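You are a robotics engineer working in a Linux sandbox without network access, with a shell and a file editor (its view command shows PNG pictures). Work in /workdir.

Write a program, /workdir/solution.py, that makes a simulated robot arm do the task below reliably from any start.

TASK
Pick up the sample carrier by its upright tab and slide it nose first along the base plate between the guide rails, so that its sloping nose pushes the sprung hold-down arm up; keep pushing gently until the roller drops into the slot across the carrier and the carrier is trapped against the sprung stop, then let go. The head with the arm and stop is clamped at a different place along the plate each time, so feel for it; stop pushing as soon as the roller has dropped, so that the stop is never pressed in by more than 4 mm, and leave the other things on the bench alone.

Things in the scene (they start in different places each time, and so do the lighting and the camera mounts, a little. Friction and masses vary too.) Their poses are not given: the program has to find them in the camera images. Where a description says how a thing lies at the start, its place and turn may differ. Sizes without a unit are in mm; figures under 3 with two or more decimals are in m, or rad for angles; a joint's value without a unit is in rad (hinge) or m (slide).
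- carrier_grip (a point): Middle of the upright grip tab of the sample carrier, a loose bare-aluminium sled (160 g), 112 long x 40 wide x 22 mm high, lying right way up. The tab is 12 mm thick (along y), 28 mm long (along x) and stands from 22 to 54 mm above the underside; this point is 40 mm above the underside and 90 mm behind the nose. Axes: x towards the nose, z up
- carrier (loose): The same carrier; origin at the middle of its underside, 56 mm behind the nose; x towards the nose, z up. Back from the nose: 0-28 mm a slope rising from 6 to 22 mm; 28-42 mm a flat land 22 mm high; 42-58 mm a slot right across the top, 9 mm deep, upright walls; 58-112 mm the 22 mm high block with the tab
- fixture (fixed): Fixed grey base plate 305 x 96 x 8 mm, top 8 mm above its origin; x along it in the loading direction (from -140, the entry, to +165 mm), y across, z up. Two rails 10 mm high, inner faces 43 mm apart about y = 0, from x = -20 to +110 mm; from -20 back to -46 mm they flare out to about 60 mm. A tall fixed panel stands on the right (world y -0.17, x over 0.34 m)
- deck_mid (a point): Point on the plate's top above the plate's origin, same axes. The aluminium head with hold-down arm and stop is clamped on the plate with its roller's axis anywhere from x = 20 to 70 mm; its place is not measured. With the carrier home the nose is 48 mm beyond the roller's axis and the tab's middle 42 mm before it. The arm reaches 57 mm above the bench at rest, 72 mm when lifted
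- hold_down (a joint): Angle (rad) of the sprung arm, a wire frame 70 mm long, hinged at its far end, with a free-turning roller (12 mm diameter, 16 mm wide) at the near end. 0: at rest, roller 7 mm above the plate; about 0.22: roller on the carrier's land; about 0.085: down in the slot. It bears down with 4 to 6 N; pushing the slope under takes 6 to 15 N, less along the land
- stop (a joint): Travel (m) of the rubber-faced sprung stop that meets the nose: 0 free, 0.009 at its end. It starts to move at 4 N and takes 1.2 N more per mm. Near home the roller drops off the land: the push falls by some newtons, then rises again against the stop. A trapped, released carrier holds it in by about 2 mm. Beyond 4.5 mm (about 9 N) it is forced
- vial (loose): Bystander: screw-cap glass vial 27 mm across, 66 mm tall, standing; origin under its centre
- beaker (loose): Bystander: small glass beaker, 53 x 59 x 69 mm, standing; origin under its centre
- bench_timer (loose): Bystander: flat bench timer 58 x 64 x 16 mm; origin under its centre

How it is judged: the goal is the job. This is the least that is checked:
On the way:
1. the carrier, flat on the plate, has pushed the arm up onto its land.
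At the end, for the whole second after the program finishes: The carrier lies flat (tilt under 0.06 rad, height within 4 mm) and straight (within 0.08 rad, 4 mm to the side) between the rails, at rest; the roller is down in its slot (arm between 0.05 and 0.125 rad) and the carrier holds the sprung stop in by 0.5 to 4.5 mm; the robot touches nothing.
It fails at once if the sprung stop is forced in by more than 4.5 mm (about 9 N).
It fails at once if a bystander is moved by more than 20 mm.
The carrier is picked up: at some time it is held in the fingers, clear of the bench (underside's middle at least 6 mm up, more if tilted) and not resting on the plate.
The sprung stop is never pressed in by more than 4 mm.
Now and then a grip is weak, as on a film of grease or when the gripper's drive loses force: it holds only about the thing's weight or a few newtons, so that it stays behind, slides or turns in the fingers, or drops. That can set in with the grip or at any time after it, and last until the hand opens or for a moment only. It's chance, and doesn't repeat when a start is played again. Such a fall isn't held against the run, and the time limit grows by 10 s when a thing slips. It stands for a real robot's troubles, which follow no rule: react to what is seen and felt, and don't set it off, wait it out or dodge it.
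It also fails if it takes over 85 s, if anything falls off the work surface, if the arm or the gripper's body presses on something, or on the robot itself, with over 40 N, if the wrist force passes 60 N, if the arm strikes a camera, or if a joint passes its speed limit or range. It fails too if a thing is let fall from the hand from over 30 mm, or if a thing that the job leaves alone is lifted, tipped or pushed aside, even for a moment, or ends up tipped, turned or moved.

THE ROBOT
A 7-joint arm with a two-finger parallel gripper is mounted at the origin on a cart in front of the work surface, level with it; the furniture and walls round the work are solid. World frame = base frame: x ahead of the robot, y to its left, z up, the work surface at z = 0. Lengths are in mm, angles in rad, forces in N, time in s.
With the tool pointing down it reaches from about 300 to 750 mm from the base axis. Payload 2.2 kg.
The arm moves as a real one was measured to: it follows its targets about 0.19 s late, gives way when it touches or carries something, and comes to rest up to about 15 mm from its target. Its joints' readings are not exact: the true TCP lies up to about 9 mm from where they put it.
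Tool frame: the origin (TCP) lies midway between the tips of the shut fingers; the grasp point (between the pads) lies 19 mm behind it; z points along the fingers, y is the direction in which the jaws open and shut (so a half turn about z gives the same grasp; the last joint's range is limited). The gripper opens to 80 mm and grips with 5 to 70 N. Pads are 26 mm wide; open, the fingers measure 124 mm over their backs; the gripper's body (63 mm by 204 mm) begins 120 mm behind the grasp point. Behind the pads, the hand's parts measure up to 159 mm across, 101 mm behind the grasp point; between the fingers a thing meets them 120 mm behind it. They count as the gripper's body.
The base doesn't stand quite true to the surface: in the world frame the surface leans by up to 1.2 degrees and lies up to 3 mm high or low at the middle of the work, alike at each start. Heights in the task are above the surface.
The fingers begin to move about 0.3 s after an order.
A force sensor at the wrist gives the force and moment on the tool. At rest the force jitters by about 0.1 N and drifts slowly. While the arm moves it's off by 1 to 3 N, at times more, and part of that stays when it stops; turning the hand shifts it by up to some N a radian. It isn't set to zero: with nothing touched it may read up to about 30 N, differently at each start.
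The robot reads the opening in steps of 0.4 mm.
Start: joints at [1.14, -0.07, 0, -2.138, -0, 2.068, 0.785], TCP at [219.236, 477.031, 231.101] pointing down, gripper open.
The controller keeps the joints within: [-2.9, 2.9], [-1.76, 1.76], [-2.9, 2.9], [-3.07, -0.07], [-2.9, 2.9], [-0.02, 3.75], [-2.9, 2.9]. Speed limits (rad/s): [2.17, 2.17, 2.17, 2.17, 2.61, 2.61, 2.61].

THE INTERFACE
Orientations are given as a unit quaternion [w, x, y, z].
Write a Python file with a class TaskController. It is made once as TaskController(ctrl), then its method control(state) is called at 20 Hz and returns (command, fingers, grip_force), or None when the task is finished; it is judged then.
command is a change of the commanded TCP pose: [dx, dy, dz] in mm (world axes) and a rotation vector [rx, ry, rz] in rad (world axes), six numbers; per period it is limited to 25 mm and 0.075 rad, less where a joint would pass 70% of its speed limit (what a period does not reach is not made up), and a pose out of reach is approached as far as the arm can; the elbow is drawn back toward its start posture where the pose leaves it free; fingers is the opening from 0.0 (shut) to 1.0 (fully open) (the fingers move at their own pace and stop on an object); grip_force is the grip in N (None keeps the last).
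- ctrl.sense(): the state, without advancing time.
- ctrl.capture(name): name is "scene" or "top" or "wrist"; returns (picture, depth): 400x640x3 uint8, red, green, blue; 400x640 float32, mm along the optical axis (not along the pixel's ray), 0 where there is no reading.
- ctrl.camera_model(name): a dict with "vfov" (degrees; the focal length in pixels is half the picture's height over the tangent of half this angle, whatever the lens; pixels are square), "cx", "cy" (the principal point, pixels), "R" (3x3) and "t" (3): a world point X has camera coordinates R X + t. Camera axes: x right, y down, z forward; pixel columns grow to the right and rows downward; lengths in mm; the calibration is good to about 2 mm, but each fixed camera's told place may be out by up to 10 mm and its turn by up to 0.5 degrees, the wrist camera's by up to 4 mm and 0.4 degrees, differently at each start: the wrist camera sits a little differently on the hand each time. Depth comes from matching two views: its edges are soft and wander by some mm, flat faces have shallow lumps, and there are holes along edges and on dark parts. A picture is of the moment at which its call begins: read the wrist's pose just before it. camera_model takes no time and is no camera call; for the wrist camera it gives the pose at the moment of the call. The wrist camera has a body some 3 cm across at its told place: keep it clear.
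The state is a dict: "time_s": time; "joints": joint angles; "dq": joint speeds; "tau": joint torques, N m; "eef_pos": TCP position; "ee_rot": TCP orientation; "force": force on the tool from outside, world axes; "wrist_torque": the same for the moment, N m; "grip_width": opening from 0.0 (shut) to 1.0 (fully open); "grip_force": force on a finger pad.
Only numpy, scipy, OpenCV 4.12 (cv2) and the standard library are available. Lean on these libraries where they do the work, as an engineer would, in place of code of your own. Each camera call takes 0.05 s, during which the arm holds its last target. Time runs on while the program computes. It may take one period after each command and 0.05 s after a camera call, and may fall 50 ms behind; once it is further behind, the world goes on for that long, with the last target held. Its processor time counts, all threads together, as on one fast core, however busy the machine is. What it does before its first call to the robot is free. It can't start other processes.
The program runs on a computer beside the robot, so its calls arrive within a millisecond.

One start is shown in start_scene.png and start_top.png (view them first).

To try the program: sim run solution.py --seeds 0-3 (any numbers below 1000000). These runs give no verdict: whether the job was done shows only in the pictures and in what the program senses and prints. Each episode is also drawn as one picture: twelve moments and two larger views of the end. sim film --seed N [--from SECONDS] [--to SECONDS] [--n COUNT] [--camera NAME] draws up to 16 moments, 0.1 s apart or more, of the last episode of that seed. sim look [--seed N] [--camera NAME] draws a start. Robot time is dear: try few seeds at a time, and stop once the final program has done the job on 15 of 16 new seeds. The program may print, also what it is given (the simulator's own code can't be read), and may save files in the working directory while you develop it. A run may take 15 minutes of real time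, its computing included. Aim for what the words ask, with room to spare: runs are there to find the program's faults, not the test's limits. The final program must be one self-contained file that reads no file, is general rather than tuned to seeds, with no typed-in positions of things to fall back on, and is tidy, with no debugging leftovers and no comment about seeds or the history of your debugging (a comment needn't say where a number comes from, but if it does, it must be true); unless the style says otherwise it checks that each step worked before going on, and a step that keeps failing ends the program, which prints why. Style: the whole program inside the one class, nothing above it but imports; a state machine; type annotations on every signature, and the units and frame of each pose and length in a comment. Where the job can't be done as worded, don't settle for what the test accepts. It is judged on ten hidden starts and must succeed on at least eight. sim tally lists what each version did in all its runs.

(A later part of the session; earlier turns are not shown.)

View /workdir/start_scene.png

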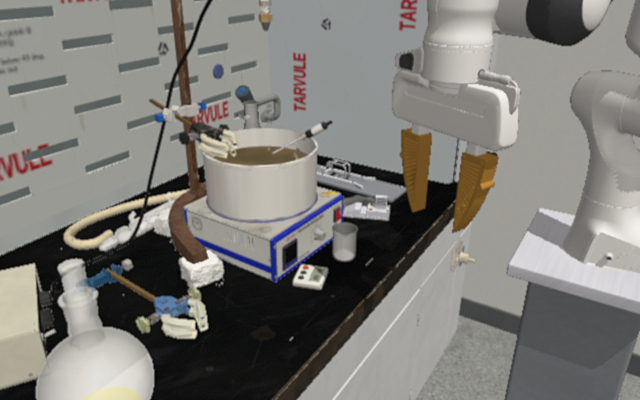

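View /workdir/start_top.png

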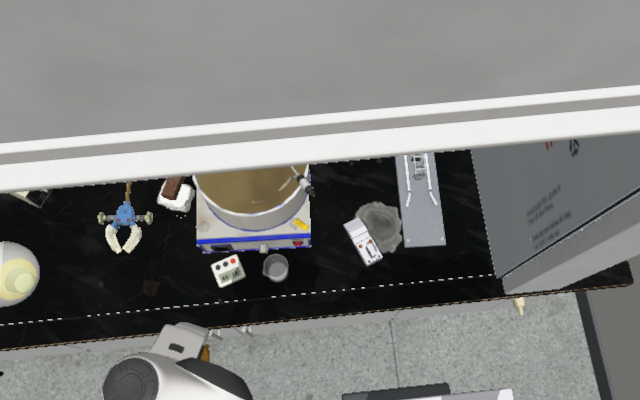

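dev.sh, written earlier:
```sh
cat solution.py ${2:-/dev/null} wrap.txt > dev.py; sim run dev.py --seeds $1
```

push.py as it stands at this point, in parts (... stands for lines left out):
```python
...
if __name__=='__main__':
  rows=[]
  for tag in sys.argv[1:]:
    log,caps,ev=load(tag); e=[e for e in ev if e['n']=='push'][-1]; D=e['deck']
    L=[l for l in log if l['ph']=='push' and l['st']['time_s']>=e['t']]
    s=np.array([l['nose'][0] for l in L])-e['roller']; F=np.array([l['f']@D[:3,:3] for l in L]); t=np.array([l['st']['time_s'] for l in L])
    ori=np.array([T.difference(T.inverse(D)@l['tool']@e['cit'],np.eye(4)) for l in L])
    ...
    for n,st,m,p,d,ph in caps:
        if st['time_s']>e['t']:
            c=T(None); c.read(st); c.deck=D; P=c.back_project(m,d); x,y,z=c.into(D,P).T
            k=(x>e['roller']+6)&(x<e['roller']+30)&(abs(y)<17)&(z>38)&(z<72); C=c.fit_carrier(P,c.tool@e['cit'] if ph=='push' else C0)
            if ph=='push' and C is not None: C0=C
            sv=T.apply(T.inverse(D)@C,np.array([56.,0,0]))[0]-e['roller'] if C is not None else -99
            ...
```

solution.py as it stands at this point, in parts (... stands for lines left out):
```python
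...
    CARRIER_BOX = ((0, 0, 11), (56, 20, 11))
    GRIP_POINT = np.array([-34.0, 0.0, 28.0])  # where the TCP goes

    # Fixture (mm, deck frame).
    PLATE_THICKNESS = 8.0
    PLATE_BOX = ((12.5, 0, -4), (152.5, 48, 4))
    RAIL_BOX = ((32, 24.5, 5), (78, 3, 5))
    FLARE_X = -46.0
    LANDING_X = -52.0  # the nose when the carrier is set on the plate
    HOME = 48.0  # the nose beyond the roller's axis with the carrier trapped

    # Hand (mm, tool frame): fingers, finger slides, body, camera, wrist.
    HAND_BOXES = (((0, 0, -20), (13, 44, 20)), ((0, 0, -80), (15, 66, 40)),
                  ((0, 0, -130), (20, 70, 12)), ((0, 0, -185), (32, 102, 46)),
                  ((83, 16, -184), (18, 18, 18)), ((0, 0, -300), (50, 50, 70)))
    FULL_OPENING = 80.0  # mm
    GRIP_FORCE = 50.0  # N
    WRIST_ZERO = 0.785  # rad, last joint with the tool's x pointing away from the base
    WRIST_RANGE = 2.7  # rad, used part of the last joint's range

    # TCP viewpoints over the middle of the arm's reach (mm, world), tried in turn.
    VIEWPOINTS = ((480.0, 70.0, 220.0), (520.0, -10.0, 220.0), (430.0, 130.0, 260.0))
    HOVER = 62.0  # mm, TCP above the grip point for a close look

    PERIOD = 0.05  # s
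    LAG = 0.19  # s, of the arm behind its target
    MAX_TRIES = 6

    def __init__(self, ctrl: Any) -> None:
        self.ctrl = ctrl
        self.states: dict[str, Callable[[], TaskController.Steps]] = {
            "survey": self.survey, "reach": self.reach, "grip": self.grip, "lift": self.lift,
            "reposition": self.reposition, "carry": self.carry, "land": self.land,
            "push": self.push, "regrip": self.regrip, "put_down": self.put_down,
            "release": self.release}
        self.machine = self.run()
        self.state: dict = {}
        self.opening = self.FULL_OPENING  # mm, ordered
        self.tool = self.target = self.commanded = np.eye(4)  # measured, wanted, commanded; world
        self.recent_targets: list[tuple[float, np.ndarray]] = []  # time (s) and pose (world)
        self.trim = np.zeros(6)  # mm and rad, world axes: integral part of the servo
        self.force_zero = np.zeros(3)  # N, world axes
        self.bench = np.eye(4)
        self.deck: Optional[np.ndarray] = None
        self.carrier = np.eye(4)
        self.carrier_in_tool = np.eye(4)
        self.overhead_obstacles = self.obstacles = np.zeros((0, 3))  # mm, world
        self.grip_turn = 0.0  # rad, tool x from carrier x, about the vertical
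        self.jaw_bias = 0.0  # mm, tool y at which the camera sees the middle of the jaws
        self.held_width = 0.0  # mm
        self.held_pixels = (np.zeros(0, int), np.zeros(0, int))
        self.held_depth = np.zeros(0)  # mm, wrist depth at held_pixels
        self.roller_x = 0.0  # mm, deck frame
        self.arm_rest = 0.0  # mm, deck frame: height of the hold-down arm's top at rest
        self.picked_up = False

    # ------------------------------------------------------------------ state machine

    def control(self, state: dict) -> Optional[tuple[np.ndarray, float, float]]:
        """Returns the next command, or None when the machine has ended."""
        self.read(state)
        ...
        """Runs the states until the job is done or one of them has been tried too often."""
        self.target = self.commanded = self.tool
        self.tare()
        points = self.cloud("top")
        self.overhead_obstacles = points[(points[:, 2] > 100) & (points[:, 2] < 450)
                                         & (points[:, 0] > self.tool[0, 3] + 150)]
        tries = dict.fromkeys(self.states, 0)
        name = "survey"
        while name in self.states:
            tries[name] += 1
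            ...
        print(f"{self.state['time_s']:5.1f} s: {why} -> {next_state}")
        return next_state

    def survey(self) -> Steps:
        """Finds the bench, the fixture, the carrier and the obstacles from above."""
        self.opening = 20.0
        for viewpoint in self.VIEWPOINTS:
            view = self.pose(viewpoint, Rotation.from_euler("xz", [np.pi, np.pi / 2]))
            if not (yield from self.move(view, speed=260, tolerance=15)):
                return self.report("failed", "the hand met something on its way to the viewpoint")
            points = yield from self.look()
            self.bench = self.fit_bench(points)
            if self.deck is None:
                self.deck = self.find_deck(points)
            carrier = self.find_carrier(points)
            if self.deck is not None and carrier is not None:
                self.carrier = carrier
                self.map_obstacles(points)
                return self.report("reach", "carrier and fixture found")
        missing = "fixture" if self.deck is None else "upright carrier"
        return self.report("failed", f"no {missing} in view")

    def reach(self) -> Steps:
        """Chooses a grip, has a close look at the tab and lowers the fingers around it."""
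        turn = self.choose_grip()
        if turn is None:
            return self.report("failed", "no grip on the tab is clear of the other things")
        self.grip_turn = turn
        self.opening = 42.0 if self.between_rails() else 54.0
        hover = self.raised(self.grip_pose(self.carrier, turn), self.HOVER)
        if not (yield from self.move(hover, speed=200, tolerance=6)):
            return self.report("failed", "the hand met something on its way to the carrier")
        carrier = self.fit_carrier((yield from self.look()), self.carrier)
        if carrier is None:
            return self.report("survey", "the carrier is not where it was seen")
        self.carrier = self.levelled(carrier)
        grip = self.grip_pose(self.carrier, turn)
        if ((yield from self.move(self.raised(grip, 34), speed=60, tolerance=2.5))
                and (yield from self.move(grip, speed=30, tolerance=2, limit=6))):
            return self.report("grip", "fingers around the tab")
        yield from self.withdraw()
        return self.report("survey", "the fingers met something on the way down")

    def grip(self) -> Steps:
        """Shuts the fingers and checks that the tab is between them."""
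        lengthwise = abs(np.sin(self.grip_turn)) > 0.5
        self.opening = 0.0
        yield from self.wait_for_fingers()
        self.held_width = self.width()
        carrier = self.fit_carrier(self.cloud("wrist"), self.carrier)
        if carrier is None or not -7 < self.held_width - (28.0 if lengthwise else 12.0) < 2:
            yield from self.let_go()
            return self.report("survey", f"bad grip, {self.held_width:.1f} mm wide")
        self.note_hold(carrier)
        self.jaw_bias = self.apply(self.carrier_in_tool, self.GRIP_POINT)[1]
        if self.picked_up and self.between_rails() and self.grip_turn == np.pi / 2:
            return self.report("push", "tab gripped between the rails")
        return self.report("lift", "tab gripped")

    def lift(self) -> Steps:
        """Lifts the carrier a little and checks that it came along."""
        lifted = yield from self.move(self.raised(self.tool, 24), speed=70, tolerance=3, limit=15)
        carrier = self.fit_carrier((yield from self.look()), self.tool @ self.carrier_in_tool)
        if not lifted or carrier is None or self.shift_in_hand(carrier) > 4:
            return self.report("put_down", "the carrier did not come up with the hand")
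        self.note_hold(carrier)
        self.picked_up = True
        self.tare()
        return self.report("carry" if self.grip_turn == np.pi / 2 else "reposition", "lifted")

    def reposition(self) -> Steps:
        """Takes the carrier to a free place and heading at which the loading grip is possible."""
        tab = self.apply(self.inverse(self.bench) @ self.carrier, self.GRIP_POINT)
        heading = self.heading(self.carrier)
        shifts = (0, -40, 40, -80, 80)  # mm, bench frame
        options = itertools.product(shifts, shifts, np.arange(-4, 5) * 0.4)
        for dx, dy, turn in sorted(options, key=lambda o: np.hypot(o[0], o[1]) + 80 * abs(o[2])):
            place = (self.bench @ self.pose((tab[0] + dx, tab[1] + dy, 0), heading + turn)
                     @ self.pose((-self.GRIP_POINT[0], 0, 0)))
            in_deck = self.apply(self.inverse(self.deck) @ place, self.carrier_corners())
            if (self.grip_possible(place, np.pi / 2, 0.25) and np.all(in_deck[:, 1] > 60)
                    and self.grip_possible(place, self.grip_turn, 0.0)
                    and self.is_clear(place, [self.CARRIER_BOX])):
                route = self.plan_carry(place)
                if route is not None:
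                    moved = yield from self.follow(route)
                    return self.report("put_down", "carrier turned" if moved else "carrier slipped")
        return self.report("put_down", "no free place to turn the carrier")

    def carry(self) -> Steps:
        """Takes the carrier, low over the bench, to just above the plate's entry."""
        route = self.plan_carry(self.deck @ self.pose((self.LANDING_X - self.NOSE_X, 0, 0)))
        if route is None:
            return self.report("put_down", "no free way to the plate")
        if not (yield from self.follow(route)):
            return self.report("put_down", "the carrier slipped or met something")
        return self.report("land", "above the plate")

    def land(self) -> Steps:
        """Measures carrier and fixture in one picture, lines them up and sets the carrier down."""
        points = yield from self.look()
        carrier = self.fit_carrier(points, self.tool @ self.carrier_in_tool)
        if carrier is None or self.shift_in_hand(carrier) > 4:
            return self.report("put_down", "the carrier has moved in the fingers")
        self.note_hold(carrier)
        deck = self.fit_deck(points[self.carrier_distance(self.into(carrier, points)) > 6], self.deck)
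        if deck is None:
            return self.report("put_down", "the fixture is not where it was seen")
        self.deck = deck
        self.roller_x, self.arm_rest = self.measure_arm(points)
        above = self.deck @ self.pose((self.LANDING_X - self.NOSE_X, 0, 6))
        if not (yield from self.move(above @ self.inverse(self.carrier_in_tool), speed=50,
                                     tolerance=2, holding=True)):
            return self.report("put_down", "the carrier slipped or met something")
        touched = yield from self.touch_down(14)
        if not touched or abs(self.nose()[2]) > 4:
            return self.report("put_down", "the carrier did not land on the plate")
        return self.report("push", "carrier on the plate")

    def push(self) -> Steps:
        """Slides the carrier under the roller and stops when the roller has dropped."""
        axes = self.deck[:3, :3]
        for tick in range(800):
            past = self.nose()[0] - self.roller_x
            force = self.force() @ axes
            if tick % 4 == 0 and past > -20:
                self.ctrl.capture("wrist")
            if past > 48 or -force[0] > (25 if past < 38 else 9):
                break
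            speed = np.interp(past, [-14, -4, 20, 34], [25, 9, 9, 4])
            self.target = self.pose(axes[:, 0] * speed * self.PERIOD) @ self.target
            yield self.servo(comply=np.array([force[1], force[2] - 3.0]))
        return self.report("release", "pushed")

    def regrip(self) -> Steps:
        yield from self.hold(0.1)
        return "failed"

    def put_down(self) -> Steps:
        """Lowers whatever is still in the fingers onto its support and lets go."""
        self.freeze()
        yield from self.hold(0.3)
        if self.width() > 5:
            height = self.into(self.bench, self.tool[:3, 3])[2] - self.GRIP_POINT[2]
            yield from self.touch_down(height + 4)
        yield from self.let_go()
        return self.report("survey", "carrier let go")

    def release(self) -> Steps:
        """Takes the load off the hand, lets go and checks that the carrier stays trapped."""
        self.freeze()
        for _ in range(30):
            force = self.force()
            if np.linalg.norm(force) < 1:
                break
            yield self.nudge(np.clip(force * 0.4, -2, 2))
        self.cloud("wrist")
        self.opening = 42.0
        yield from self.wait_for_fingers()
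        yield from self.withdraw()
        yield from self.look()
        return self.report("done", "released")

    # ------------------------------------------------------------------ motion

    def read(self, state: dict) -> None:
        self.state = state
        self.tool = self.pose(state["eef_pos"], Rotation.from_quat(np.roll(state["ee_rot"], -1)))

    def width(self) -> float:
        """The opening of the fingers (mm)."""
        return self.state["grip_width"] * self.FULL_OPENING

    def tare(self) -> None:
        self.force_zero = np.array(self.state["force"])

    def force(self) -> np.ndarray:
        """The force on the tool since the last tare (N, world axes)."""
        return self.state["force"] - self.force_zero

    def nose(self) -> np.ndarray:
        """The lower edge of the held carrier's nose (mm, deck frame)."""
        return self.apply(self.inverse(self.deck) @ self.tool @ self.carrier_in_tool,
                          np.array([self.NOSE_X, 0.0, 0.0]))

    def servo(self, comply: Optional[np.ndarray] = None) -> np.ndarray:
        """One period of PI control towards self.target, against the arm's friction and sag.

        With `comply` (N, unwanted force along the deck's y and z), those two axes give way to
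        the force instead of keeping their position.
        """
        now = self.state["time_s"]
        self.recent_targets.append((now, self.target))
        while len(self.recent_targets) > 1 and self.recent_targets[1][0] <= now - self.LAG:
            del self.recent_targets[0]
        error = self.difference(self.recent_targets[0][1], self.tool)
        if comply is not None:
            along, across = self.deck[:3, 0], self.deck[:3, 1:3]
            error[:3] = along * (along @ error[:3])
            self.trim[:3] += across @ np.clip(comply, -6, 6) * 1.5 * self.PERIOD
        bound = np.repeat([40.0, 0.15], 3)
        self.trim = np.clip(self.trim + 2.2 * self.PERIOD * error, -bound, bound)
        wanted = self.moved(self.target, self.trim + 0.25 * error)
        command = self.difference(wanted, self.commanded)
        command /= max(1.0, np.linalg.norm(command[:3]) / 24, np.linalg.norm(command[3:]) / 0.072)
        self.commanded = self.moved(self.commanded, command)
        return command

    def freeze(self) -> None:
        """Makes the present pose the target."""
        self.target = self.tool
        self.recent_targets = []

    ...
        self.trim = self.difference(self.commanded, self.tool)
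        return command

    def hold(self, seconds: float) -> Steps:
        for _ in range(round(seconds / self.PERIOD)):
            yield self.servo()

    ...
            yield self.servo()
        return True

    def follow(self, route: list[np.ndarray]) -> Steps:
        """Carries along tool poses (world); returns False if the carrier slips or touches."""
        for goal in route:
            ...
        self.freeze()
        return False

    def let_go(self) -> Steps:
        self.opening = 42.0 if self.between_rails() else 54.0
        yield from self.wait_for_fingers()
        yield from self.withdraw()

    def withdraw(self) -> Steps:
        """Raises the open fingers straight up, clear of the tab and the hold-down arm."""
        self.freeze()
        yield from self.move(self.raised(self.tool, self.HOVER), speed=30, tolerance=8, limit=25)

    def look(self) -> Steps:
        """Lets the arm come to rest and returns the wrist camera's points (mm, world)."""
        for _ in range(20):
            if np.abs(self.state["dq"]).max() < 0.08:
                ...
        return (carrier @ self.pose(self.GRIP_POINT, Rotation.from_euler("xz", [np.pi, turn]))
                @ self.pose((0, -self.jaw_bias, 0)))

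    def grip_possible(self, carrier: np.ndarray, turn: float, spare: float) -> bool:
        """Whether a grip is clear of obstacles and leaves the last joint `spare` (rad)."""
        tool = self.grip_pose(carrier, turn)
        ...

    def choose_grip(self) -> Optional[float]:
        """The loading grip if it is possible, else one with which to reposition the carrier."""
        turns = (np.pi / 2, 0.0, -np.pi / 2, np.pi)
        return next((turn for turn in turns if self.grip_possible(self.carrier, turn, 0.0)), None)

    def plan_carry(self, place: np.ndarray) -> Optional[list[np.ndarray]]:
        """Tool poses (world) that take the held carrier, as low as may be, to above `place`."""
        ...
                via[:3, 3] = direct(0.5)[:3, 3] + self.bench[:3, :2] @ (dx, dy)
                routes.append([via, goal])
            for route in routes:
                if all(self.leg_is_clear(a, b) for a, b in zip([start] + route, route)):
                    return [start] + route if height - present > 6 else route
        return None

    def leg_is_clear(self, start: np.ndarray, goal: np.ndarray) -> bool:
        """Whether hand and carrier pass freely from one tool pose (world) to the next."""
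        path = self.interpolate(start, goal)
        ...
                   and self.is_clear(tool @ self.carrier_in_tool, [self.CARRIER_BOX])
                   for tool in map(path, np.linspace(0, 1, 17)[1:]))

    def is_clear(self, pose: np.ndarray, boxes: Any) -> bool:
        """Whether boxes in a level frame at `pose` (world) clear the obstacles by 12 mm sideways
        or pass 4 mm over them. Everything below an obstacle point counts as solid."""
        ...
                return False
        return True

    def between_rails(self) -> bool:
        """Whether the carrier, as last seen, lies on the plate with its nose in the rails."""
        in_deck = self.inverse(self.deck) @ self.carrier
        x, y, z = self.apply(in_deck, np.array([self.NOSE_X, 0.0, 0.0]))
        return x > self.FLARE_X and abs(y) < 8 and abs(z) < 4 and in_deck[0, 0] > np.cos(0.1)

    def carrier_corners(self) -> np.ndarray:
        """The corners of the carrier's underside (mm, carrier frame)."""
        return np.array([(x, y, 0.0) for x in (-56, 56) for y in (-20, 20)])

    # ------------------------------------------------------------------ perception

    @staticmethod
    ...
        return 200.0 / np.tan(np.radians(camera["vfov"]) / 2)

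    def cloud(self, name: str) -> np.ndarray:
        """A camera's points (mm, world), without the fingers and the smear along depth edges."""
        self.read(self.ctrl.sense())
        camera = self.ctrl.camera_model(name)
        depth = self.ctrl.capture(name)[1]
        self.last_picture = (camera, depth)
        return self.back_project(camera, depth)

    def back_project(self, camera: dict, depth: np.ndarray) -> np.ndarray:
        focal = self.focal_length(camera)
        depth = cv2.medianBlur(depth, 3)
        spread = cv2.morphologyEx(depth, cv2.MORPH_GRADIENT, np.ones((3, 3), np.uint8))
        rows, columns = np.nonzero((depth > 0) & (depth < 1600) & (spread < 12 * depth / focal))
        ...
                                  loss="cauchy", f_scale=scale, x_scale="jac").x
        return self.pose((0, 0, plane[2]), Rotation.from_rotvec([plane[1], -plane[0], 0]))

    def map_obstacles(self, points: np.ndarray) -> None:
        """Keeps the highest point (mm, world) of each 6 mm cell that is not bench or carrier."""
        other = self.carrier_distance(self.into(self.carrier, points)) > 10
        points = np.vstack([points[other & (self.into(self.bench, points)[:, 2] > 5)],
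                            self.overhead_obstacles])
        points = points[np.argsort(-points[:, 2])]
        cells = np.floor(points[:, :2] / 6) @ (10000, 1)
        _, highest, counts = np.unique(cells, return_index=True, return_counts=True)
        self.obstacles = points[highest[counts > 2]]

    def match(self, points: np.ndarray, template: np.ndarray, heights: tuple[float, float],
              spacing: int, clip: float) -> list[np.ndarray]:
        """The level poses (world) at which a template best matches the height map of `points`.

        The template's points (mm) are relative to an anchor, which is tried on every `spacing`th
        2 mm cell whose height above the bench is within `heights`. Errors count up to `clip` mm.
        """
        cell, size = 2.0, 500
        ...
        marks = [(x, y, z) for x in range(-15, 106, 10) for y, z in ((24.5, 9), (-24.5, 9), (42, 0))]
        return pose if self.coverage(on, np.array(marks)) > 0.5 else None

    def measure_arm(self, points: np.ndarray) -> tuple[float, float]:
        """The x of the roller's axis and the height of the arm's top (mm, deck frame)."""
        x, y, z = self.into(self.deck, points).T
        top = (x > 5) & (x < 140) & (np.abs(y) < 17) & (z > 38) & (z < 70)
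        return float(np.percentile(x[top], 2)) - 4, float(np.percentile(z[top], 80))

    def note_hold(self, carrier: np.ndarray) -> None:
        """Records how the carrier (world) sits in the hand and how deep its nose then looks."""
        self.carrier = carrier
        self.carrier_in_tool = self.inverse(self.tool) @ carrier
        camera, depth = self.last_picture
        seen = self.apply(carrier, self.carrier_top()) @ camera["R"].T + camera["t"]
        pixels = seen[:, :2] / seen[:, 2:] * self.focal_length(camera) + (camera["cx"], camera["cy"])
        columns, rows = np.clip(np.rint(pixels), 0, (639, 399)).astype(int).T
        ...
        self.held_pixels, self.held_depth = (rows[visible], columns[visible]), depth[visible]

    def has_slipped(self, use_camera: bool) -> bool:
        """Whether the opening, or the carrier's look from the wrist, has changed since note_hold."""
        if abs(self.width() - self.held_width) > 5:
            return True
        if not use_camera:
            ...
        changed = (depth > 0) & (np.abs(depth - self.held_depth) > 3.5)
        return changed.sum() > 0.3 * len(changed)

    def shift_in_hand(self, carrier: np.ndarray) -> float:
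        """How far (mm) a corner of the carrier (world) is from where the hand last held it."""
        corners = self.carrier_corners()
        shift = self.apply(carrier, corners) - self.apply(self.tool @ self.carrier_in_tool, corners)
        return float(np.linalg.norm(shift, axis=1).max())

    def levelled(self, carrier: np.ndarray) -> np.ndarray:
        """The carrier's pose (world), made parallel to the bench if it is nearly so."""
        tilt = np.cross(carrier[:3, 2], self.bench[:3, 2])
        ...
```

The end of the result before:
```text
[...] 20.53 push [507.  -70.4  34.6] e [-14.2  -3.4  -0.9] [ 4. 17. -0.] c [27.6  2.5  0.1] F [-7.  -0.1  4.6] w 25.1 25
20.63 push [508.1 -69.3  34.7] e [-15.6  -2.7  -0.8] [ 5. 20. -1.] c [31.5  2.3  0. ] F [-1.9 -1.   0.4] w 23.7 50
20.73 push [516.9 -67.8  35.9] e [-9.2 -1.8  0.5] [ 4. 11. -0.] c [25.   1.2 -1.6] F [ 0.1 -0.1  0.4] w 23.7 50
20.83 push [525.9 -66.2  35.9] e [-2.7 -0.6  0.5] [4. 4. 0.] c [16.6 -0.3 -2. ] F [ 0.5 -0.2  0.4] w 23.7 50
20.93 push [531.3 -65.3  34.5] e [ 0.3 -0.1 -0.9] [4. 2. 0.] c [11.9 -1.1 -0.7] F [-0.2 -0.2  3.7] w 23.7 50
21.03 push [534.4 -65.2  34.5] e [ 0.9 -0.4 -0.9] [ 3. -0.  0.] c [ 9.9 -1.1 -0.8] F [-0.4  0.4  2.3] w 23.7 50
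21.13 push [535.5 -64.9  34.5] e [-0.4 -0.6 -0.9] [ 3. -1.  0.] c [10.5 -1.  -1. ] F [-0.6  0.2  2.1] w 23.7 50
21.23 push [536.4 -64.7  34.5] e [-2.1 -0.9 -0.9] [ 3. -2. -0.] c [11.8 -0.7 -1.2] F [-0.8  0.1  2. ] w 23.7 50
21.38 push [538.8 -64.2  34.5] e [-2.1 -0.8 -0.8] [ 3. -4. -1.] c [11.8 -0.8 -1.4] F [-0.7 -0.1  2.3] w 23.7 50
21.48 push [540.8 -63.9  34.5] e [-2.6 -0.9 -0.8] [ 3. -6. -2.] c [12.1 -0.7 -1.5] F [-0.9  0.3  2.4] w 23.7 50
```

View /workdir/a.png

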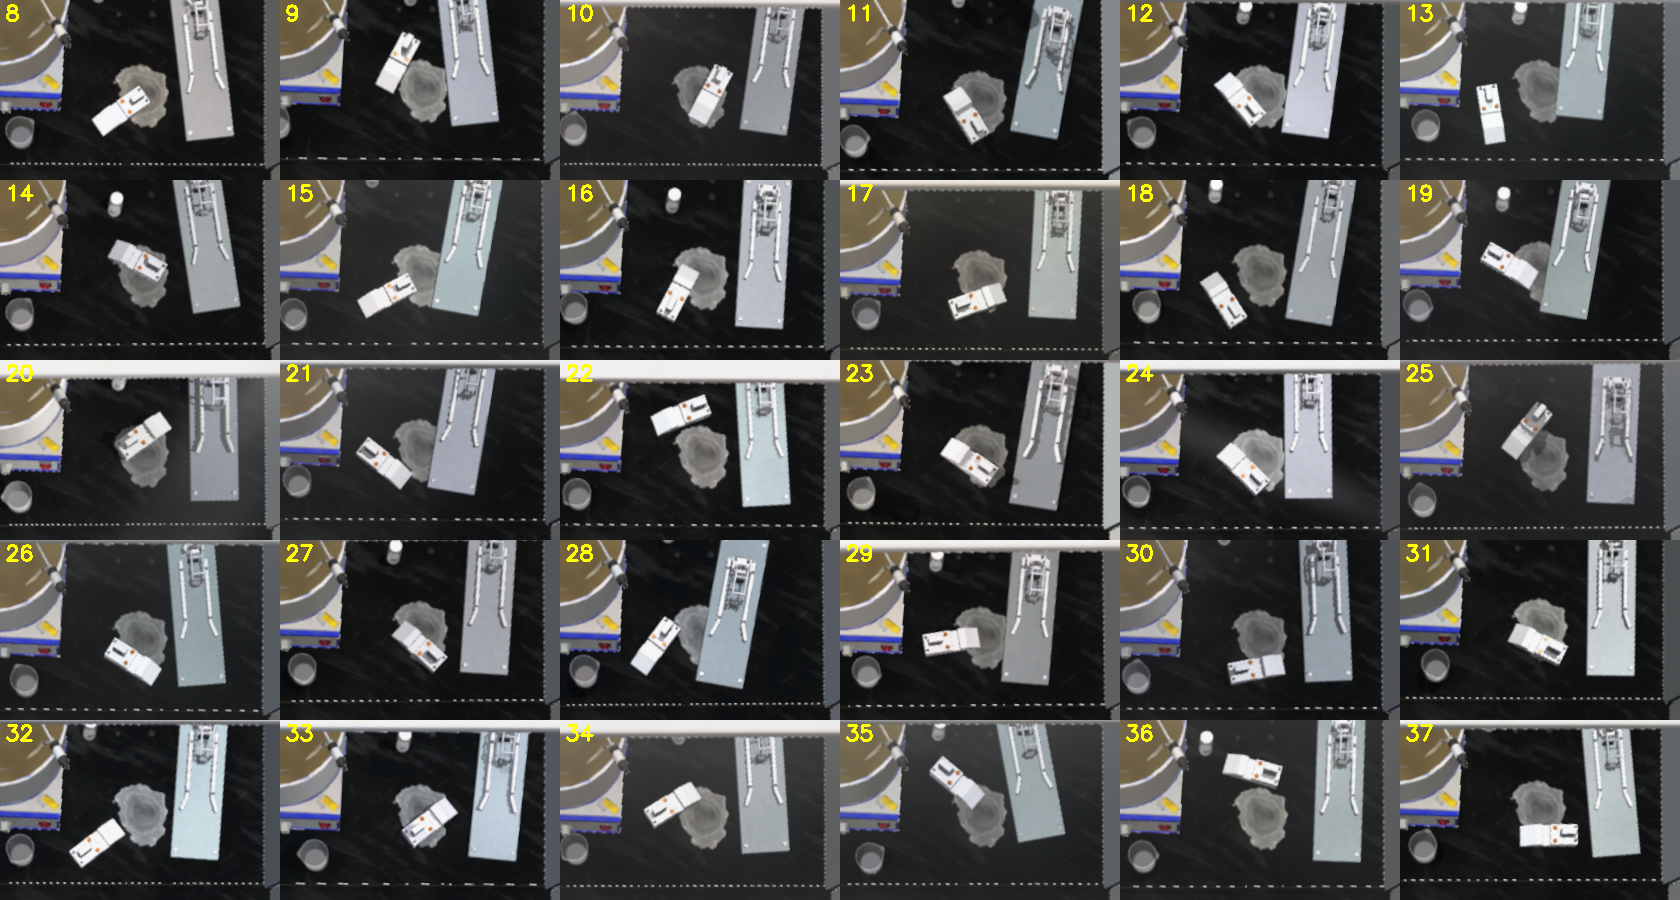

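```bash
cd /workdir; rm d/t*.png d/r*; python3 - <<'E'
s=open('solution.py').read()
def rep(a,b):
    global s
    assert s.count(a)==1,a
    s=s.replace(a,b)
def between(a,b,new):
    global s
    i=s.index(a); j=s.index(b,i); s=s[:i]+new+s[j:]
between('    # Fixture (mm, deck frame).','    # ------------------------------------------------------------------ state machine','''    # Fixture (mm, deck frame).
    PLATE_BOX = ((12.5, 0, -4), (152.5, 48, 4))
    RAIL_BOX = ((32, 24.5, 5), (78, 3, 5))
    FLARE_X = -46.0
    LANDING_X = -52.0  # the nose when the carrier is set on the plate
    # The nose beyond the roller's axis (mm) when the land begins, when it ends, and at home.
    LAND_START, LAND_END, HOME = 28.0, 42.0, 48.0
    TRAPPED_LIFT = (3.0, 9.5)  # mm, range of the arm's top above its rest height
    PANEL_X, PANEL_Y = 340.0, -170.0  # mm, world: near edge and face of the tall panel

    # Hand (mm, tool frame): fingertips, fingers, finger slides, body, camera.
    HAND_BOXES = (((0, 0, -20), (13, 44, 20)), ((0, 0, -80), (15, 66, 40)),
                  ((0, 0, -130), (20, 70, 12)), ((0, 0, -185), (32, 102, 46)),
                  ((83, 16, -184), (18, 18, 18)))
    FULL_OPENING, WIDE_OPENING, NARROW_OPENING = 80.0, 54.0, 40.0  # mm
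    GRIP_FORCE = 50.0  # N
    LOADING_TURN = np.pi / 2  # rad, tool x from carrier x about the vertical
    WRIST_ZERO = 0.785  # rad, last joint with the tool's x pointing away from the base
    WRIST_RANGE = 2.7  # rad, used part of the last joint's range

    # TCP viewpoints over the middle of the arm's reach (mm, world), tried in turn.
    VIEWPOINTS = ((480.0, 70.0, 220.0), (520.0, -30.0, 220.0), (430.0, 130.0, 260.0))
    HOVER = 62.0  # mm, TCP above the grip point for a close look

    PERIOD = 0.05  # s
    LAG = 0.19  # s, of the arm behind its target
    MAX_TRIES = 8

    def __init__(self, ctrl: Any) -> None:
        self.ctrl = ctrl
        self.states: dict[str, Callable[[], TaskController.Steps]] = {
            state.__name__: state for state in (
                self.survey, self.reach, self.grip, self.lift, self.carry, self.land, self.push,
                self.release, self.reposition, self.put_down, self.regrip, self.back_off)}
        self.machine = self.run()
        self.state: dict = {}
        self.opening = self.FULL_OPENING  # mm, ordered
        self.tool = self.target = self.commanded = np.eye(4)  # measured, wanted, commanded; world
        self.recent_targets: list[tuple[float, np.ndarray]] = []  # time (s) and pose (world)
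        self.trim = np.zeros(6)  # mm and rad, world axes: integral part of the servo
        self.force_zero = np.zeros(3)  # N, world axes
        self.last_picture: tuple[dict, np.ndarray] = ({}, np.zeros(0))  # camera model, depth (mm)
        self.bench = np.eye(4)  # world
        self.deck: Optional[np.ndarray] = None  # world
        self.carrier = np.eye(4)  # world, as last seen
        self.carrier_in_tool = np.eye(4)
        self.overhead_points = self.obstacles = np.zeros((0, 3))  # mm, world
        self.grip_turn = self.LOADING_TURN  # rad, of the present grip
        self.jaw_bias = 0.0  # mm, tool y at which the camera sees the middle of the jaws
        self.held_width = 0.0  # mm
        self.held_pixels = (np.zeros(0, int), np.zeros(0, int))  # rows and columns on the carrier
        self.held_depth = np.zeros(0)  # mm, wrist depth at held_pixels
        self.roller_x: Optional[float] = None  # mm, deck frame
        self.arm_rest = 0.0  # mm, deck frame: height of the hold-down arm's top at rest

''')
rep('''        points = self.cloud("top")
        self.overhead_obstacles = points[(points[:, 2] > 100) & (points[:, 2] < 450)
                                         & (points[:, 0] > self.tool[0, 3] + 150)]
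''','''        points = self.cloud("top")
        x, y, z = points.T
        ahead = (x > self.tool[0, 3] + 150) & (y > self.PANEL_Y + 40)
        self.overhead_points = points[ahead & (z > 35) & (z < 450)]
''')
between('    def survey(self)','    # ------------------------------------------------------------------ motion','''    def survey(self) -> Steps:
        """Finds the bench, the fixture, the carrier and the obstacles from above."""
        self.opening = 20.0
        for viewpoint in self.VIEWPOINTS:
            view = self.pose(viewpoint, Rotation.from_euler("xz", [np.pi, np.pi / 2]))
            if not (yield from self.travel(view, tolerance=15)):
                return self.report("failed", "the hand met something on its way to the viewpoint")
            points = yield from self.look()
            self.bench = self.fit_bench(points)
            if self.deck is None:
                self.deck = self.find_deck(points)
            carrier = self.find_carrier(points)
            if self.deck is not None and carrier is not None:
                self.carrier = carrier
                self.map_obstacles(points)
                return self.report("reach", "carrier and fixture found")
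        missing = "fixture" if self.deck is None else "upright carrier"
        return self.report("failed", f"no {missing} in view")

    def reach(self) -> Steps:
        """Chooses a grip, has a close look at the tab and lowers the fingers around it."""
        turn = self.choose_grip()
        if turn is None:
            return self.report("failed", "no grip on the tab is clear of the other things")
        self.grip_turn = turn
        self.open_fingers()
        hover = self.raised(self.grip_pose(self.carrier, turn), self.HOVER)
        if not (yield from self.travel(hover, tolerance=6)):
            return self.report("failed", "the hand met something on its way to the carrier")
        carrier = self.fit_carrier((yield from self.look()), self.carrier)
        if carrier is None:
            return self.report("survey", "the carrier is not where it was seen")
        self.carrier = self.levelled(carrier)
        grip = self.grip_pose(self.carrier, turn)
        if ((yield from self.move(grip @ self.pose((0, 0, -34)), speed=60, tolerance=2.5))
                and (yield from self.move(grip, speed=30, tolerance=2, limit=5))):
            return self.report("grip", "fingers around the tab")
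        if np.linalg.norm(self.difference(grip, self.tool)[:3]) < 7:
            yield from self.move(self.raised(self.tool, 4), speed=30, tolerance=1.5, limit=25)
            return self.report("grip", "fingertips touched the block beside the tab")
        yield from self.withdraw()
        return self.report("survey", "the fingers met something on the way down")

    def grip(self) -> Steps:
        """Shuts the fingers and checks that they hold the tab firmly."""
        tab_size = 28.0 if abs(np.sin(self.grip_turn)) > 0.5 else 12.0  # mm, between the pads
        self.tare()
        self.opening = 0.0
        yield from self.wait_for_fingers()
        carrier = self.fit_carrier(self.cloud("wrist"), self.carrier)
        if carrier is None or not tab_size - 7 < self.width() < tab_size + 2:  # the pads flex
            return (yield from self.let_go(f"the tab is not in the jaws ({self.width():.1f} mm)"))
        self.note_hold(carrier)
        self.jaw_bias = self.apply(self.carrier_in_tool, self.GRIP_POINT)[1]
        if self.state["grip_force"] < 0.7 * self.GRIP_FORCE:
            return self.report("regrip", f"weak grip ({self.state['grip_force']:.0f} N)")
        return self.report("push" if self.between_rails() else "lift", "tab gripped")

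    def lift(self) -> Steps:
        """Lifts the carrier a little and checks that it came along."""
        if not ((yield from self.move(self.raised(self.tool, 24), speed=70, tolerance=4,
                                      holding=True))
                and self.still_held((yield from self.look()))):
            return self.report("put_down", "the carrier did not come up firmly")
        loading = self.grip_turn == self.LOADING_TURN
        return self.report("carry" if loading else "reposition", "carrier lifted")

    def carry(self) -> Steps:
        """Takes the carrier, low over the bench, to just above the plate's entry."""
        route = self.plan_carry(self.on_track(self.LANDING_X, 0))
        if route is None:
            return self.report("put_down", "no free way to the plate")
        if not (yield from self.follow(route)):
            return self.report("put_down", "the carrier slipped or met something")
        return self.report("land", "above the plate")

    def land(self) -> Steps:
        """Measures carrier and fixture in one picture, lines them up and sets the carrier down."""
        points = yield from self.look()
        if not self.still_held(points):
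            return self.report("put_down", "the carrier has moved in the fingers")
        if not self.refit_deck(points) or not self.locate_arm(points):
            return self.report("put_down", "the fixture or its arm is not in view")
        above = self.on_track(self.LANDING_X, 6) @ self.inverse(self.carrier_in_tool)
        if not (yield from self.move(above, speed=50, tolerance=2, holding=True)):
            return self.report("put_down", "the carrier slipped or met something")
        if not (yield from self.touch_down(14)) or abs(self.nose()[2]) > 4:
            return self.report("put_down", "the carrier did not land on the plate")
        return self.report("push", "carrier on the plate")

    def push(self) -> Steps:
        """Slides the carrier under the roller and stops as soon as the roller has dropped.

        The first rise in the push marks the roller's place. From the land's end on, the push stops
        when the arm is seen to be down, the stop is felt, or the carrier has gone far enough.
        """
        axes = self.deck[:3, :3]
        nose = self.nose()
        self.freeze()
        self.target = self.on_track(nose[0], nose[2]) @ self.inverse(self.carrier_in_tool)
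        sliding, on_land, pushing = 1.0, 2.5, 0.0  # N: before the roller, along the land, now
        met_roller = nose[0] > self.roller_x
        for tick in range(round(30 / self.PERIOD)):
            past = self.nose()[0] - self.roller_x  # mm, nose beyond the roller's axis
            force = self.force() @ axes
            pushing += (-force[0] - pushing) * 0.6
            if self.has_slipped(use_camera=False):
                return self.report("regrip", "the grip has weakened")
            if past > self.LAND_END:
                if (pushing > on_land + 3.5 or past > self.HOME + 1
                        or tick % 2 == 0 and self.roller_dropped(self.cloud("wrist"))):
                    break
            elif pushing > (22 if past > -6 else sliding + 4.5):
                return self.report("back_off", f"the carrier is stuck ({pushing:.0f} N)")
            elif past > self.LAND_START + 4:
                on_land = max(on_land + (pushing - on_land) * 0.1, 1.5)
            elif not met_roller and abs(past) < 6 and pushing > sliding + 2.5:
                met_roller, self.roller_x = True, self.nose()[0]
            elif past < -6 and pushing < sliding + 2:
                sliding += (pushing - sliding) * 0.05
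            speed = np.interp(past, [-14, -4, 18, self.LAND_START], [22, 10, 10, 5])  # mm/s
            self.target = self.pose(axes[:, 0] * speed * self.PERIOD) @ self.target
            yield self.servo(comply=np.array([force[1], force[2] - 3.0]))
        yield from self.slacken()
        if not self.roller_dropped(self.cloud("wrist")):
            return self.report("back_off", "the roller has not dropped")
        return self.report("release", f"roller dropped {self.nose()[0] - self.roller_x:.1f} mm in")

    def release(self) -> Steps:
        """Lets go, withdraws and checks that the carrier lies trapped."""
        self.carrier = self.tool @ self.carrier_in_tool
        self.opening = self.NARROW_OPENING
        yield from self.wait_for_fingers()
        yield from self.withdraw()
        points = yield from self.look()
        carrier = self.fit_carrier(points, self.carrier)
        if carrier is None or not self.refit_deck(points):
            return self.report("survey", "the carrier is not in view after letting go")
        self.carrier = carrier
        if not (self.between_rails() and self.roller_dropped(points)):
            return self.report("reach", "the carrier is not trapped")
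        return self.report("done", "the carrier is trapped and the hand is clear")

    def reposition(self) -> Steps:
        """Takes the carrier to a free place and heading at which the loading grip is possible."""
        tab = self.apply(self.inverse(self.bench) @ self.carrier, self.GRIP_POINT)
        heading = self.heading(self.carrier)
        shifts = (0, -40, 40, -80, 80)  # mm, bench frame
        options = itertools.product(shifts, shifts, np.arange(-4, 5) * 0.4)
        for dx, dy, turn in sorted(options, key=lambda o: np.hypot(o[0], o[1]) + 80 * abs(o[2])):
            place = (self.bench @ self.pose((tab[0] + dx, tab[1] + dy, 0), heading + turn)
                     @ self.pose((-self.GRIP_POINT[0], 0, 0)))
            if (self.grip_possible(place, self.LOADING_TURN, spare=0.15)
                    and self.grip_possible(place, self.grip_turn)
                    and self.is_clear(place, [self.CARRIER_BOX])):
                route = self.plan_carry(place)
                if route is not None:
                    moved = yield from self.follow(route)
                    return self.report("put_down", "carrier turned for the loading grip" if moved
                                       else "the carrier slipped or met something")
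        return self.report("put_down", "no free place to turn the carrier")

    def put_down(self) -> Steps:
        """Lowers the carrier, if it is still in the fingers, onto its support and lets go."""
        self.freeze()
        yield from self.hold(0.2)
        self.carrier = self.tool @ self.carrier_in_tool
        if self.width() < 5:
            yield from self.withdraw()
            return self.find_again("the hand is empty")
        yield from self.touch_down(self.into(self.bench, self.carrier[:3, 3])[2] + 4)
        return (yield from self.let_go("carrier put down"))

    def regrip(self) -> Steps:
        """Opens the fingers around the resting carrier's tab, to grip it afresh."""
        self.carrier = self.tool @ self.carrier_in_tool
        if self.between_rails():
            yield from self.slacken()
        self.opening = self.held_width + 14
        yield from self.wait_for_fingers()
        return self.report("grip", "fingers opened")

    def back_off(self) -> Steps:
        """Draws the carrier back along the plate and measures it afresh against the rails."""
        yield from self.slacken()
        back = self.pose(self.deck[:3, 0] * -10) @ self.tool
        yield from self.move(back, speed=15, tolerance=2, limit=12)
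        points = yield from self.look()
        if not self.still_held(points) or not self.refit_deck(points):
            return self.report("put_down", "the carrier has moved in the fingers")
        return self.report("push", "backed off")

    def let_go(self, why: str) -> Steps:
        """Opens, withdraws and returns the state that picks the carrier up again."""
        self.open_fingers()
        yield from self.wait_for_fingers()
        yield from self.withdraw()
        return self.find_again(why)

    def find_again(self, why: str) -> str:
        """Looks for the carrier from where the hand is, and returns the next state."""
        carrier = self.find_carrier(self.cloud("wrist"))
        if carrier is None:
            return self.report("survey", why)
        self.carrier = carrier
        return self.report("reach", why)

''')
between('    def servo(','    def freeze(','''    def servo(self, comply: Optional[np.ndarray] = None) -> np.ndarray:
        """One period of PI control towards self.target, against the arm's friction and sag.

        With `comply` (N, unwanted force along the deck's y and z) the tool gives way along those
        axes: along z always, along y once a rail is felt.
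        """
        now = self.state["time_s"]
        self.recent_targets.append((now, self.target))
        while len(self.recent_targets) > 1 and self.recent_targets[1][0] <= now - self.LAG:
            del self.recent_targets[0]
        error = self.difference(self.recent_targets[0][1], self.tool)
        if comply is not None:
            axes = self.deck[:3, :3]
            kept = np.array([1.0, np.clip(1.5 - abs(comply[0]), 0, 1), 0.0])
            error[:3] = axes @ (error[:3] @ axes * kept)
            self.trim[:3] += axes[:, 1:] @ np.clip(comply, -6, 6) * 1.5 * self.PERIOD
        bound = np.repeat([50.0, 0.15], 3)
        self.trim = np.clip(self.trim + 2.2 * self.PERIOD * error, -bound, bound)
        wanted = self.moved(self.target, self.trim + 0.25 * error)
        command = self.difference(wanted, self.commanded)
        command /= max(1.0, np.linalg.norm(command[:3]) / 24, np.linalg.norm(command[3:]) / 0.072)
        self.commanded = self.moved(self.commanded, command)
        return command

''')
rep('''    def hold(self, seconds: float) -> Steps:
''','''    def slacken(self) -> Steps:
        """Ends a push: takes back the lead that the command has over the tool along the rails."""
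        along = self.deck[:3, 0]
        lead = self.difference(self.commanded, self.tool)[:3] @ along
        for share in (0.4, 0.3, 0.3, 0.0, 0.0, 0.0):
            yield self.nudge(-along * lead * share)

    def open_fingers(self) -> None:
        """Opens around the tab, and only a little where the hold-down arm may be near."""
        self.opening = self.NARROW_OPENING if self.between_rails() else self.WIDE_OPENING

    def hold(self, seconds: float) -> Steps:
        """Servos to the present target."""
''')
between('    def let_go(self) ->','    def withdraw(','')
rep('''    def follow(self''','''    def travel(self, goal: np.ndarray, tolerance: float) -> Steps:
        """Moves the empty hand to goal (world), over the obstacles if the straight way is not free.

        Returns False if it meets something.
        """
        route = [goal]
        if not self.leg_is_clear(self.tool, goal, loaded=False):
            level = self.VIEWPOINTS[0][2]  # mm, world
            route = [self.raised(end, level - end[2, 3]) for end in (self.tool, goal)] + route
        for pose in route:
            if not (yield from self.move(pose, 240, tolerance if pose is goal else 15)):
                return False
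        return True

    def follow(self''')
rep('''    def grip_possible(self, carrier: np.ndarray, turn: float, spare: float) -> bool:''','''    def on_track(self, nose_x: float, height: float) -> np.ndarray:
        """The carrier's pose (world) in line with the rails, its nose and height (mm, deck) given."""
        return self.deck @ self.pose((nose_x - self.NOSE_X, 0, height))

    def grip_possible(self, carrier: np.ndarray, turn: float, spare: float = 0.0) -> bool:''')
rep('''        turns = (np.pi / 2, 0.0, -np.pi / 2, np.pi)
        return next((turn for turn in turns if self.grip_possible(self.carrier, turn, 0.0)), None)
''','''        if self.between_rails():
            return self.LOADING_TURN
        turns = (self.LOADING_TURN, -self.LOADING_TURN, 0.0)
        return next((turn for turn in turns if self.grip_possible(self.carrier, turn)), None)
''')
rep("self.leg_is_clear(a, b) for","self.leg_is_clear(a, b, loaded=True) for")
between('    def leg_is_clear(','    def is_clear(','''    def leg_is_clear(self, start: np.ndarray, goal: np.ndarray, loaded: bool) -> bool:
        """Whether the hand, with the carrier if loaded, passes between two tool poses (world)."""
        path = self.interpolate(start, goal)
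        return all(self.is_clear(tool, self.HAND_BOXES)
                   and (not loaded or self.is_clear(tool @ self.carrier_in_tool, [self.CARRIER_BOX]))
                   for tool in map(path, np.linspace(0, 1, 17)[1:]))

''')
between('    def between_rails(','    # ------------------------------------------------------------------ perception','''    def between_rails(self) -> bool:
        """Whether the carrier, once landed and as last seen, lies flat and straight on its track."""
        in_deck = self.inverse(self.deck) @ self.carrier
        x, y, z = self.apply(in_deck, np.array([self.NOSE_X, 0.0, 0.0]))
        return (self.roller_x is not None and x > self.LANDING_X - 8 and abs(y) < 7 and abs(z) < 5
                and Rotation.from_matrix(in_deck[:3, :3]).magnitude() < 0.08)

''')
rep("    FLARE_X = -46.0\n","")
rep('''        return self.back_project(camera, depth)

    def back_project(self, camera: dict, depth: np.ndarray) -> np.ndarray:
''','''        return self.back_project(camera, depth)

    def back_project(self, camera: dict, depth: np.ndarray) -> np.ndarray:
        """The points (mm, world) of a depth picture, without the fingers and the edges' smear."""
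''')
rep('''"""A camera's points (mm, world), without the fingers and the smear along depth edges."""''','''"""Takes a picture, brings self.tool up to that moment and returns its points (mm, world)."""''')
between('    def map_obstacles(','    def match(','''    def map_obstacles(self, points: np.ndarray) -> None:
        """Keeps the highest point (mm, world) of each 6 mm cell that is not bench or carrier."""
        points = points[self.into(self.bench, points)[:, 2] > 5]
        self.overhead_points = self.away_from_carrier(self.overhead_points, 30)
        points = np.vstack([self.away_from_carrier(points, 10), self.overhead_points])
        points = points[np.argsort(-points[:, 2])]
        cells = np.floor(points[:, :2] / 6) @ (10000, 1)
        _, highest, counts = np.unique(cells, return_index=True, return_counts=True)
        panel = [(x, self.PANEL_Y, 450) for x in np.arange(self.PANEL_X, 900, 6)]
        self.obstacles = np.vstack([points[highest[counts > 2]], panel])

    def away_from_carrier(self, points: np.ndarray, margin: float) -> np.ndarray:
        """The points (mm, world) more than `margin` (mm) from the carrier as last seen."""
        return points[self.carrier_distance(self.into(self.carrier, points)) > margin]

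''')
between('    def measure_arm(','    def note_hold(','''    def refit_deck(self, points: np.ndarray) -> bool:
        """Updates the deck's pose from a close picture's points; returns whether it was seen."""
        deck = self.fit_deck(self.away_from_carrier(points, 3), self.deck)
        if deck is not None:
            self.deck = deck
        return deck is not None

    def arm_top(self, points: np.ndarray, start: float, end: float) -> np.ndarray:
        """The points (mm, deck frame) on top of the hold-down arm between two x (mm, deck)."""
        local = self.into(self.deck, points)
        x, y, z = local.T
        return local[(x > start) & (x < end) & (np.abs(y) < 17) & (z > 38) & (z < 72)]

    def arm_height(self, points: np.ndarray) -> float:
        """The height (mm, deck frame) of the arm's top near the roller; NaN if it is not seen."""
        top = self.arm_top(points, self.roller_x + 2, self.roller_x + 26)
        return float(np.percentile(top[:, 2], 80)) if len(top) > 20 else np.nan

    def locate_arm(self, points: np.ndarray) -> bool:
        """Notes the resting arm's height and its near end, which stands over the roller."""
        top = self.arm_top(points, 5, 140)
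        if len(top) < 50:
            return False
        self.roller_x = float(np.percentile(top[:, 0], 2)) + 1
        self.arm_rest = self.arm_height(points)
        return bool(np.isfinite(self.arm_rest))

    def roller_dropped(self, points: np.ndarray) -> bool:
        """Whether the arm stands at the height that it has with the roller down in the slot."""
        return self.TRAPPED_LIFT[0] < self.arm_height(points) - self.arm_rest < self.TRAPPED_LIFT[1]

''')
rep('''        self.carrier_in_tool = self.inverse(self.tool) @ carrier
''','''        self.carrier_in_tool = self.inverse(self.tool) @ carrier
        self.held_width = self.width()
''')
rep('''"""Records how the carrier (world) sits in the hand and how deep its nose then looks."""''','''"""Records how the carrier (world) sits in the hand and how it looks in the last picture."""''')
rep('''        """Whether the opening, or the carrier's look from the wrist, has changed since note_hold."""
        if abs(self.width() - self.held_width) > 5:''','''        """Whether the grip has gone slack or the carrier has shifted in it since note_hold."""
        if self.state["grip_force"] < 0.3 * self.GRIP_FORCE or abs(self.width() - self.held_width) > 5:''')
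between('    def shift_in_hand(','    def levelled(','''    def still_held(self, points: np.ndarray) -> bool:
        """Whether the carrier is seen within 4 mm of its place in the hand; notes it if so."""
        expected = self.tool @ self.carrier_in_tool
        carrier = self.fit_carrier(points, expected)
        if carrier is None:
            return False
        top = self.carrier_top()
        if np.linalg.norm(self.apply(carrier, top) - self.apply(expected, top), axis=1).max() > 4:
            return False
        self.note_hold(carrier)
        return True

''')
rep('''        """Lets the arm come to rest and''','''        """Lets the arm slow down and''')
open('solution.py','w').write(s)
E
sed -i "s/e\['roller'\]+6/e['roller']+2/; s/e\['roller'\]+30/e['roller']+26/; s/e=\[e for e in ev if e\['n'\]=='push'\]\[-1\]; D=e\['deck'\]/e=[e for e in ev if e['n']=='push'][-1]; D=e['deck']; print('seen roller',e['roller']); e['roller']=ev[-1]['roller']/; s/if l\['ph'\]=='push' and/if l['ph'] in ('push','release') and/" push.py
bash dev.sh 3,8,19,36 || bash dev.sh 3
```

```text
seed 3: ran (33.58 s, 1.03 s of it while the program computed)
  peaks (forces smoothed over 0.04 s; joint_speed as a share of its limit): {'wrist_N': 5.68, 'joint_speed': 0.6}
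  printed:
      4.0 s: carrier and fixture found -> reach
     10.3 s: fingers around the tab -> grip
     11.2 s: tab gripped -> lift
     12.5 s: carrier lifted -> carry
     15.8 s: above the plate -> land
     18.4 s: carrier on the plate -> push
     28.7 s: roller dropped 47.4 mm in -> release
     31.8 s: the carrier is trapped and the hand is clear -> done
    tag +6.8
seed 8: ran (51.39 s, 1.24 s of it while the program computed)
  peaks (forces smoothed over 0.04 s; joint_speed as a share of its limit): {'wrist_N': 5.66, 'joint_speed': 0.53}
  printed:
      4.0 s: carrier and fixture found -> reach
      9.8 s: fingers around the tab -> grip
     10.6 s: tab gripped -> lift
     11.9 s: carrier lifted -> reposition
     13.3 s: carrier turned for the loading grip -> put_down
     18.6 s: carrier put down -> reach
     26.2 s: fingers around the tab -> grip
     27.1 s: tab gripped -> lift
     28.5 s: carrier lifted -> carry
     31.8 s: above the plate -> land
     34.4 s: carrier on the plate -> push
     46.6 s: roller dropped 47.4 mm in -> release
     49.7 s: the carrier is trapped and the hand is clear -> done
    tag -0.3
seed 19: ran (5.67 s, 0.28 s of it while the program computed)
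  peaks (forces smoothed over 0.04 s; joint_speed as a share of its limit): {'wrist_N': 0.81, 'joint_speed': 0.28}
  printed:
      4.0 s: carrier and fixture found -> reach
      4.0 s: no grip on the tab is clear of the other things -> failed
    tag -6.0
seed 36: ran (35.58 s, 0.97 s of it while the program computed)
  peaks (forces smoothed over 0.04 s; joint_speed as a share of its limit): {'wrist_N': 6.68, 'joint_speed': 0.46}
  printed:
      4.0 s: carrier and fixture found -> reach
     10.0 s: fingers around the tab -> grip
     10.9 s: tab gripped -> lift
     12.3 s: carrier lifted -> carry
     16.0 s: above the plate -> land
     19.0 s: carrier on the plate -> push
     30.7 s: roller dropped 47.5 mm in -> release
     33.8 s: the carrier is trapped and the hand is clear -> done
    tag -12.1
seed 3 drawn, picture: /workdir/pics/film_48_3.png
seed 8 drawn, picture: /workdir/pics/film_48_8.png
seed 19 drawn, picture: /workdir/pics/film_48_19.png
seed 36 drawn, picture: /workdir/pics/film_48_36.png
4 run
```

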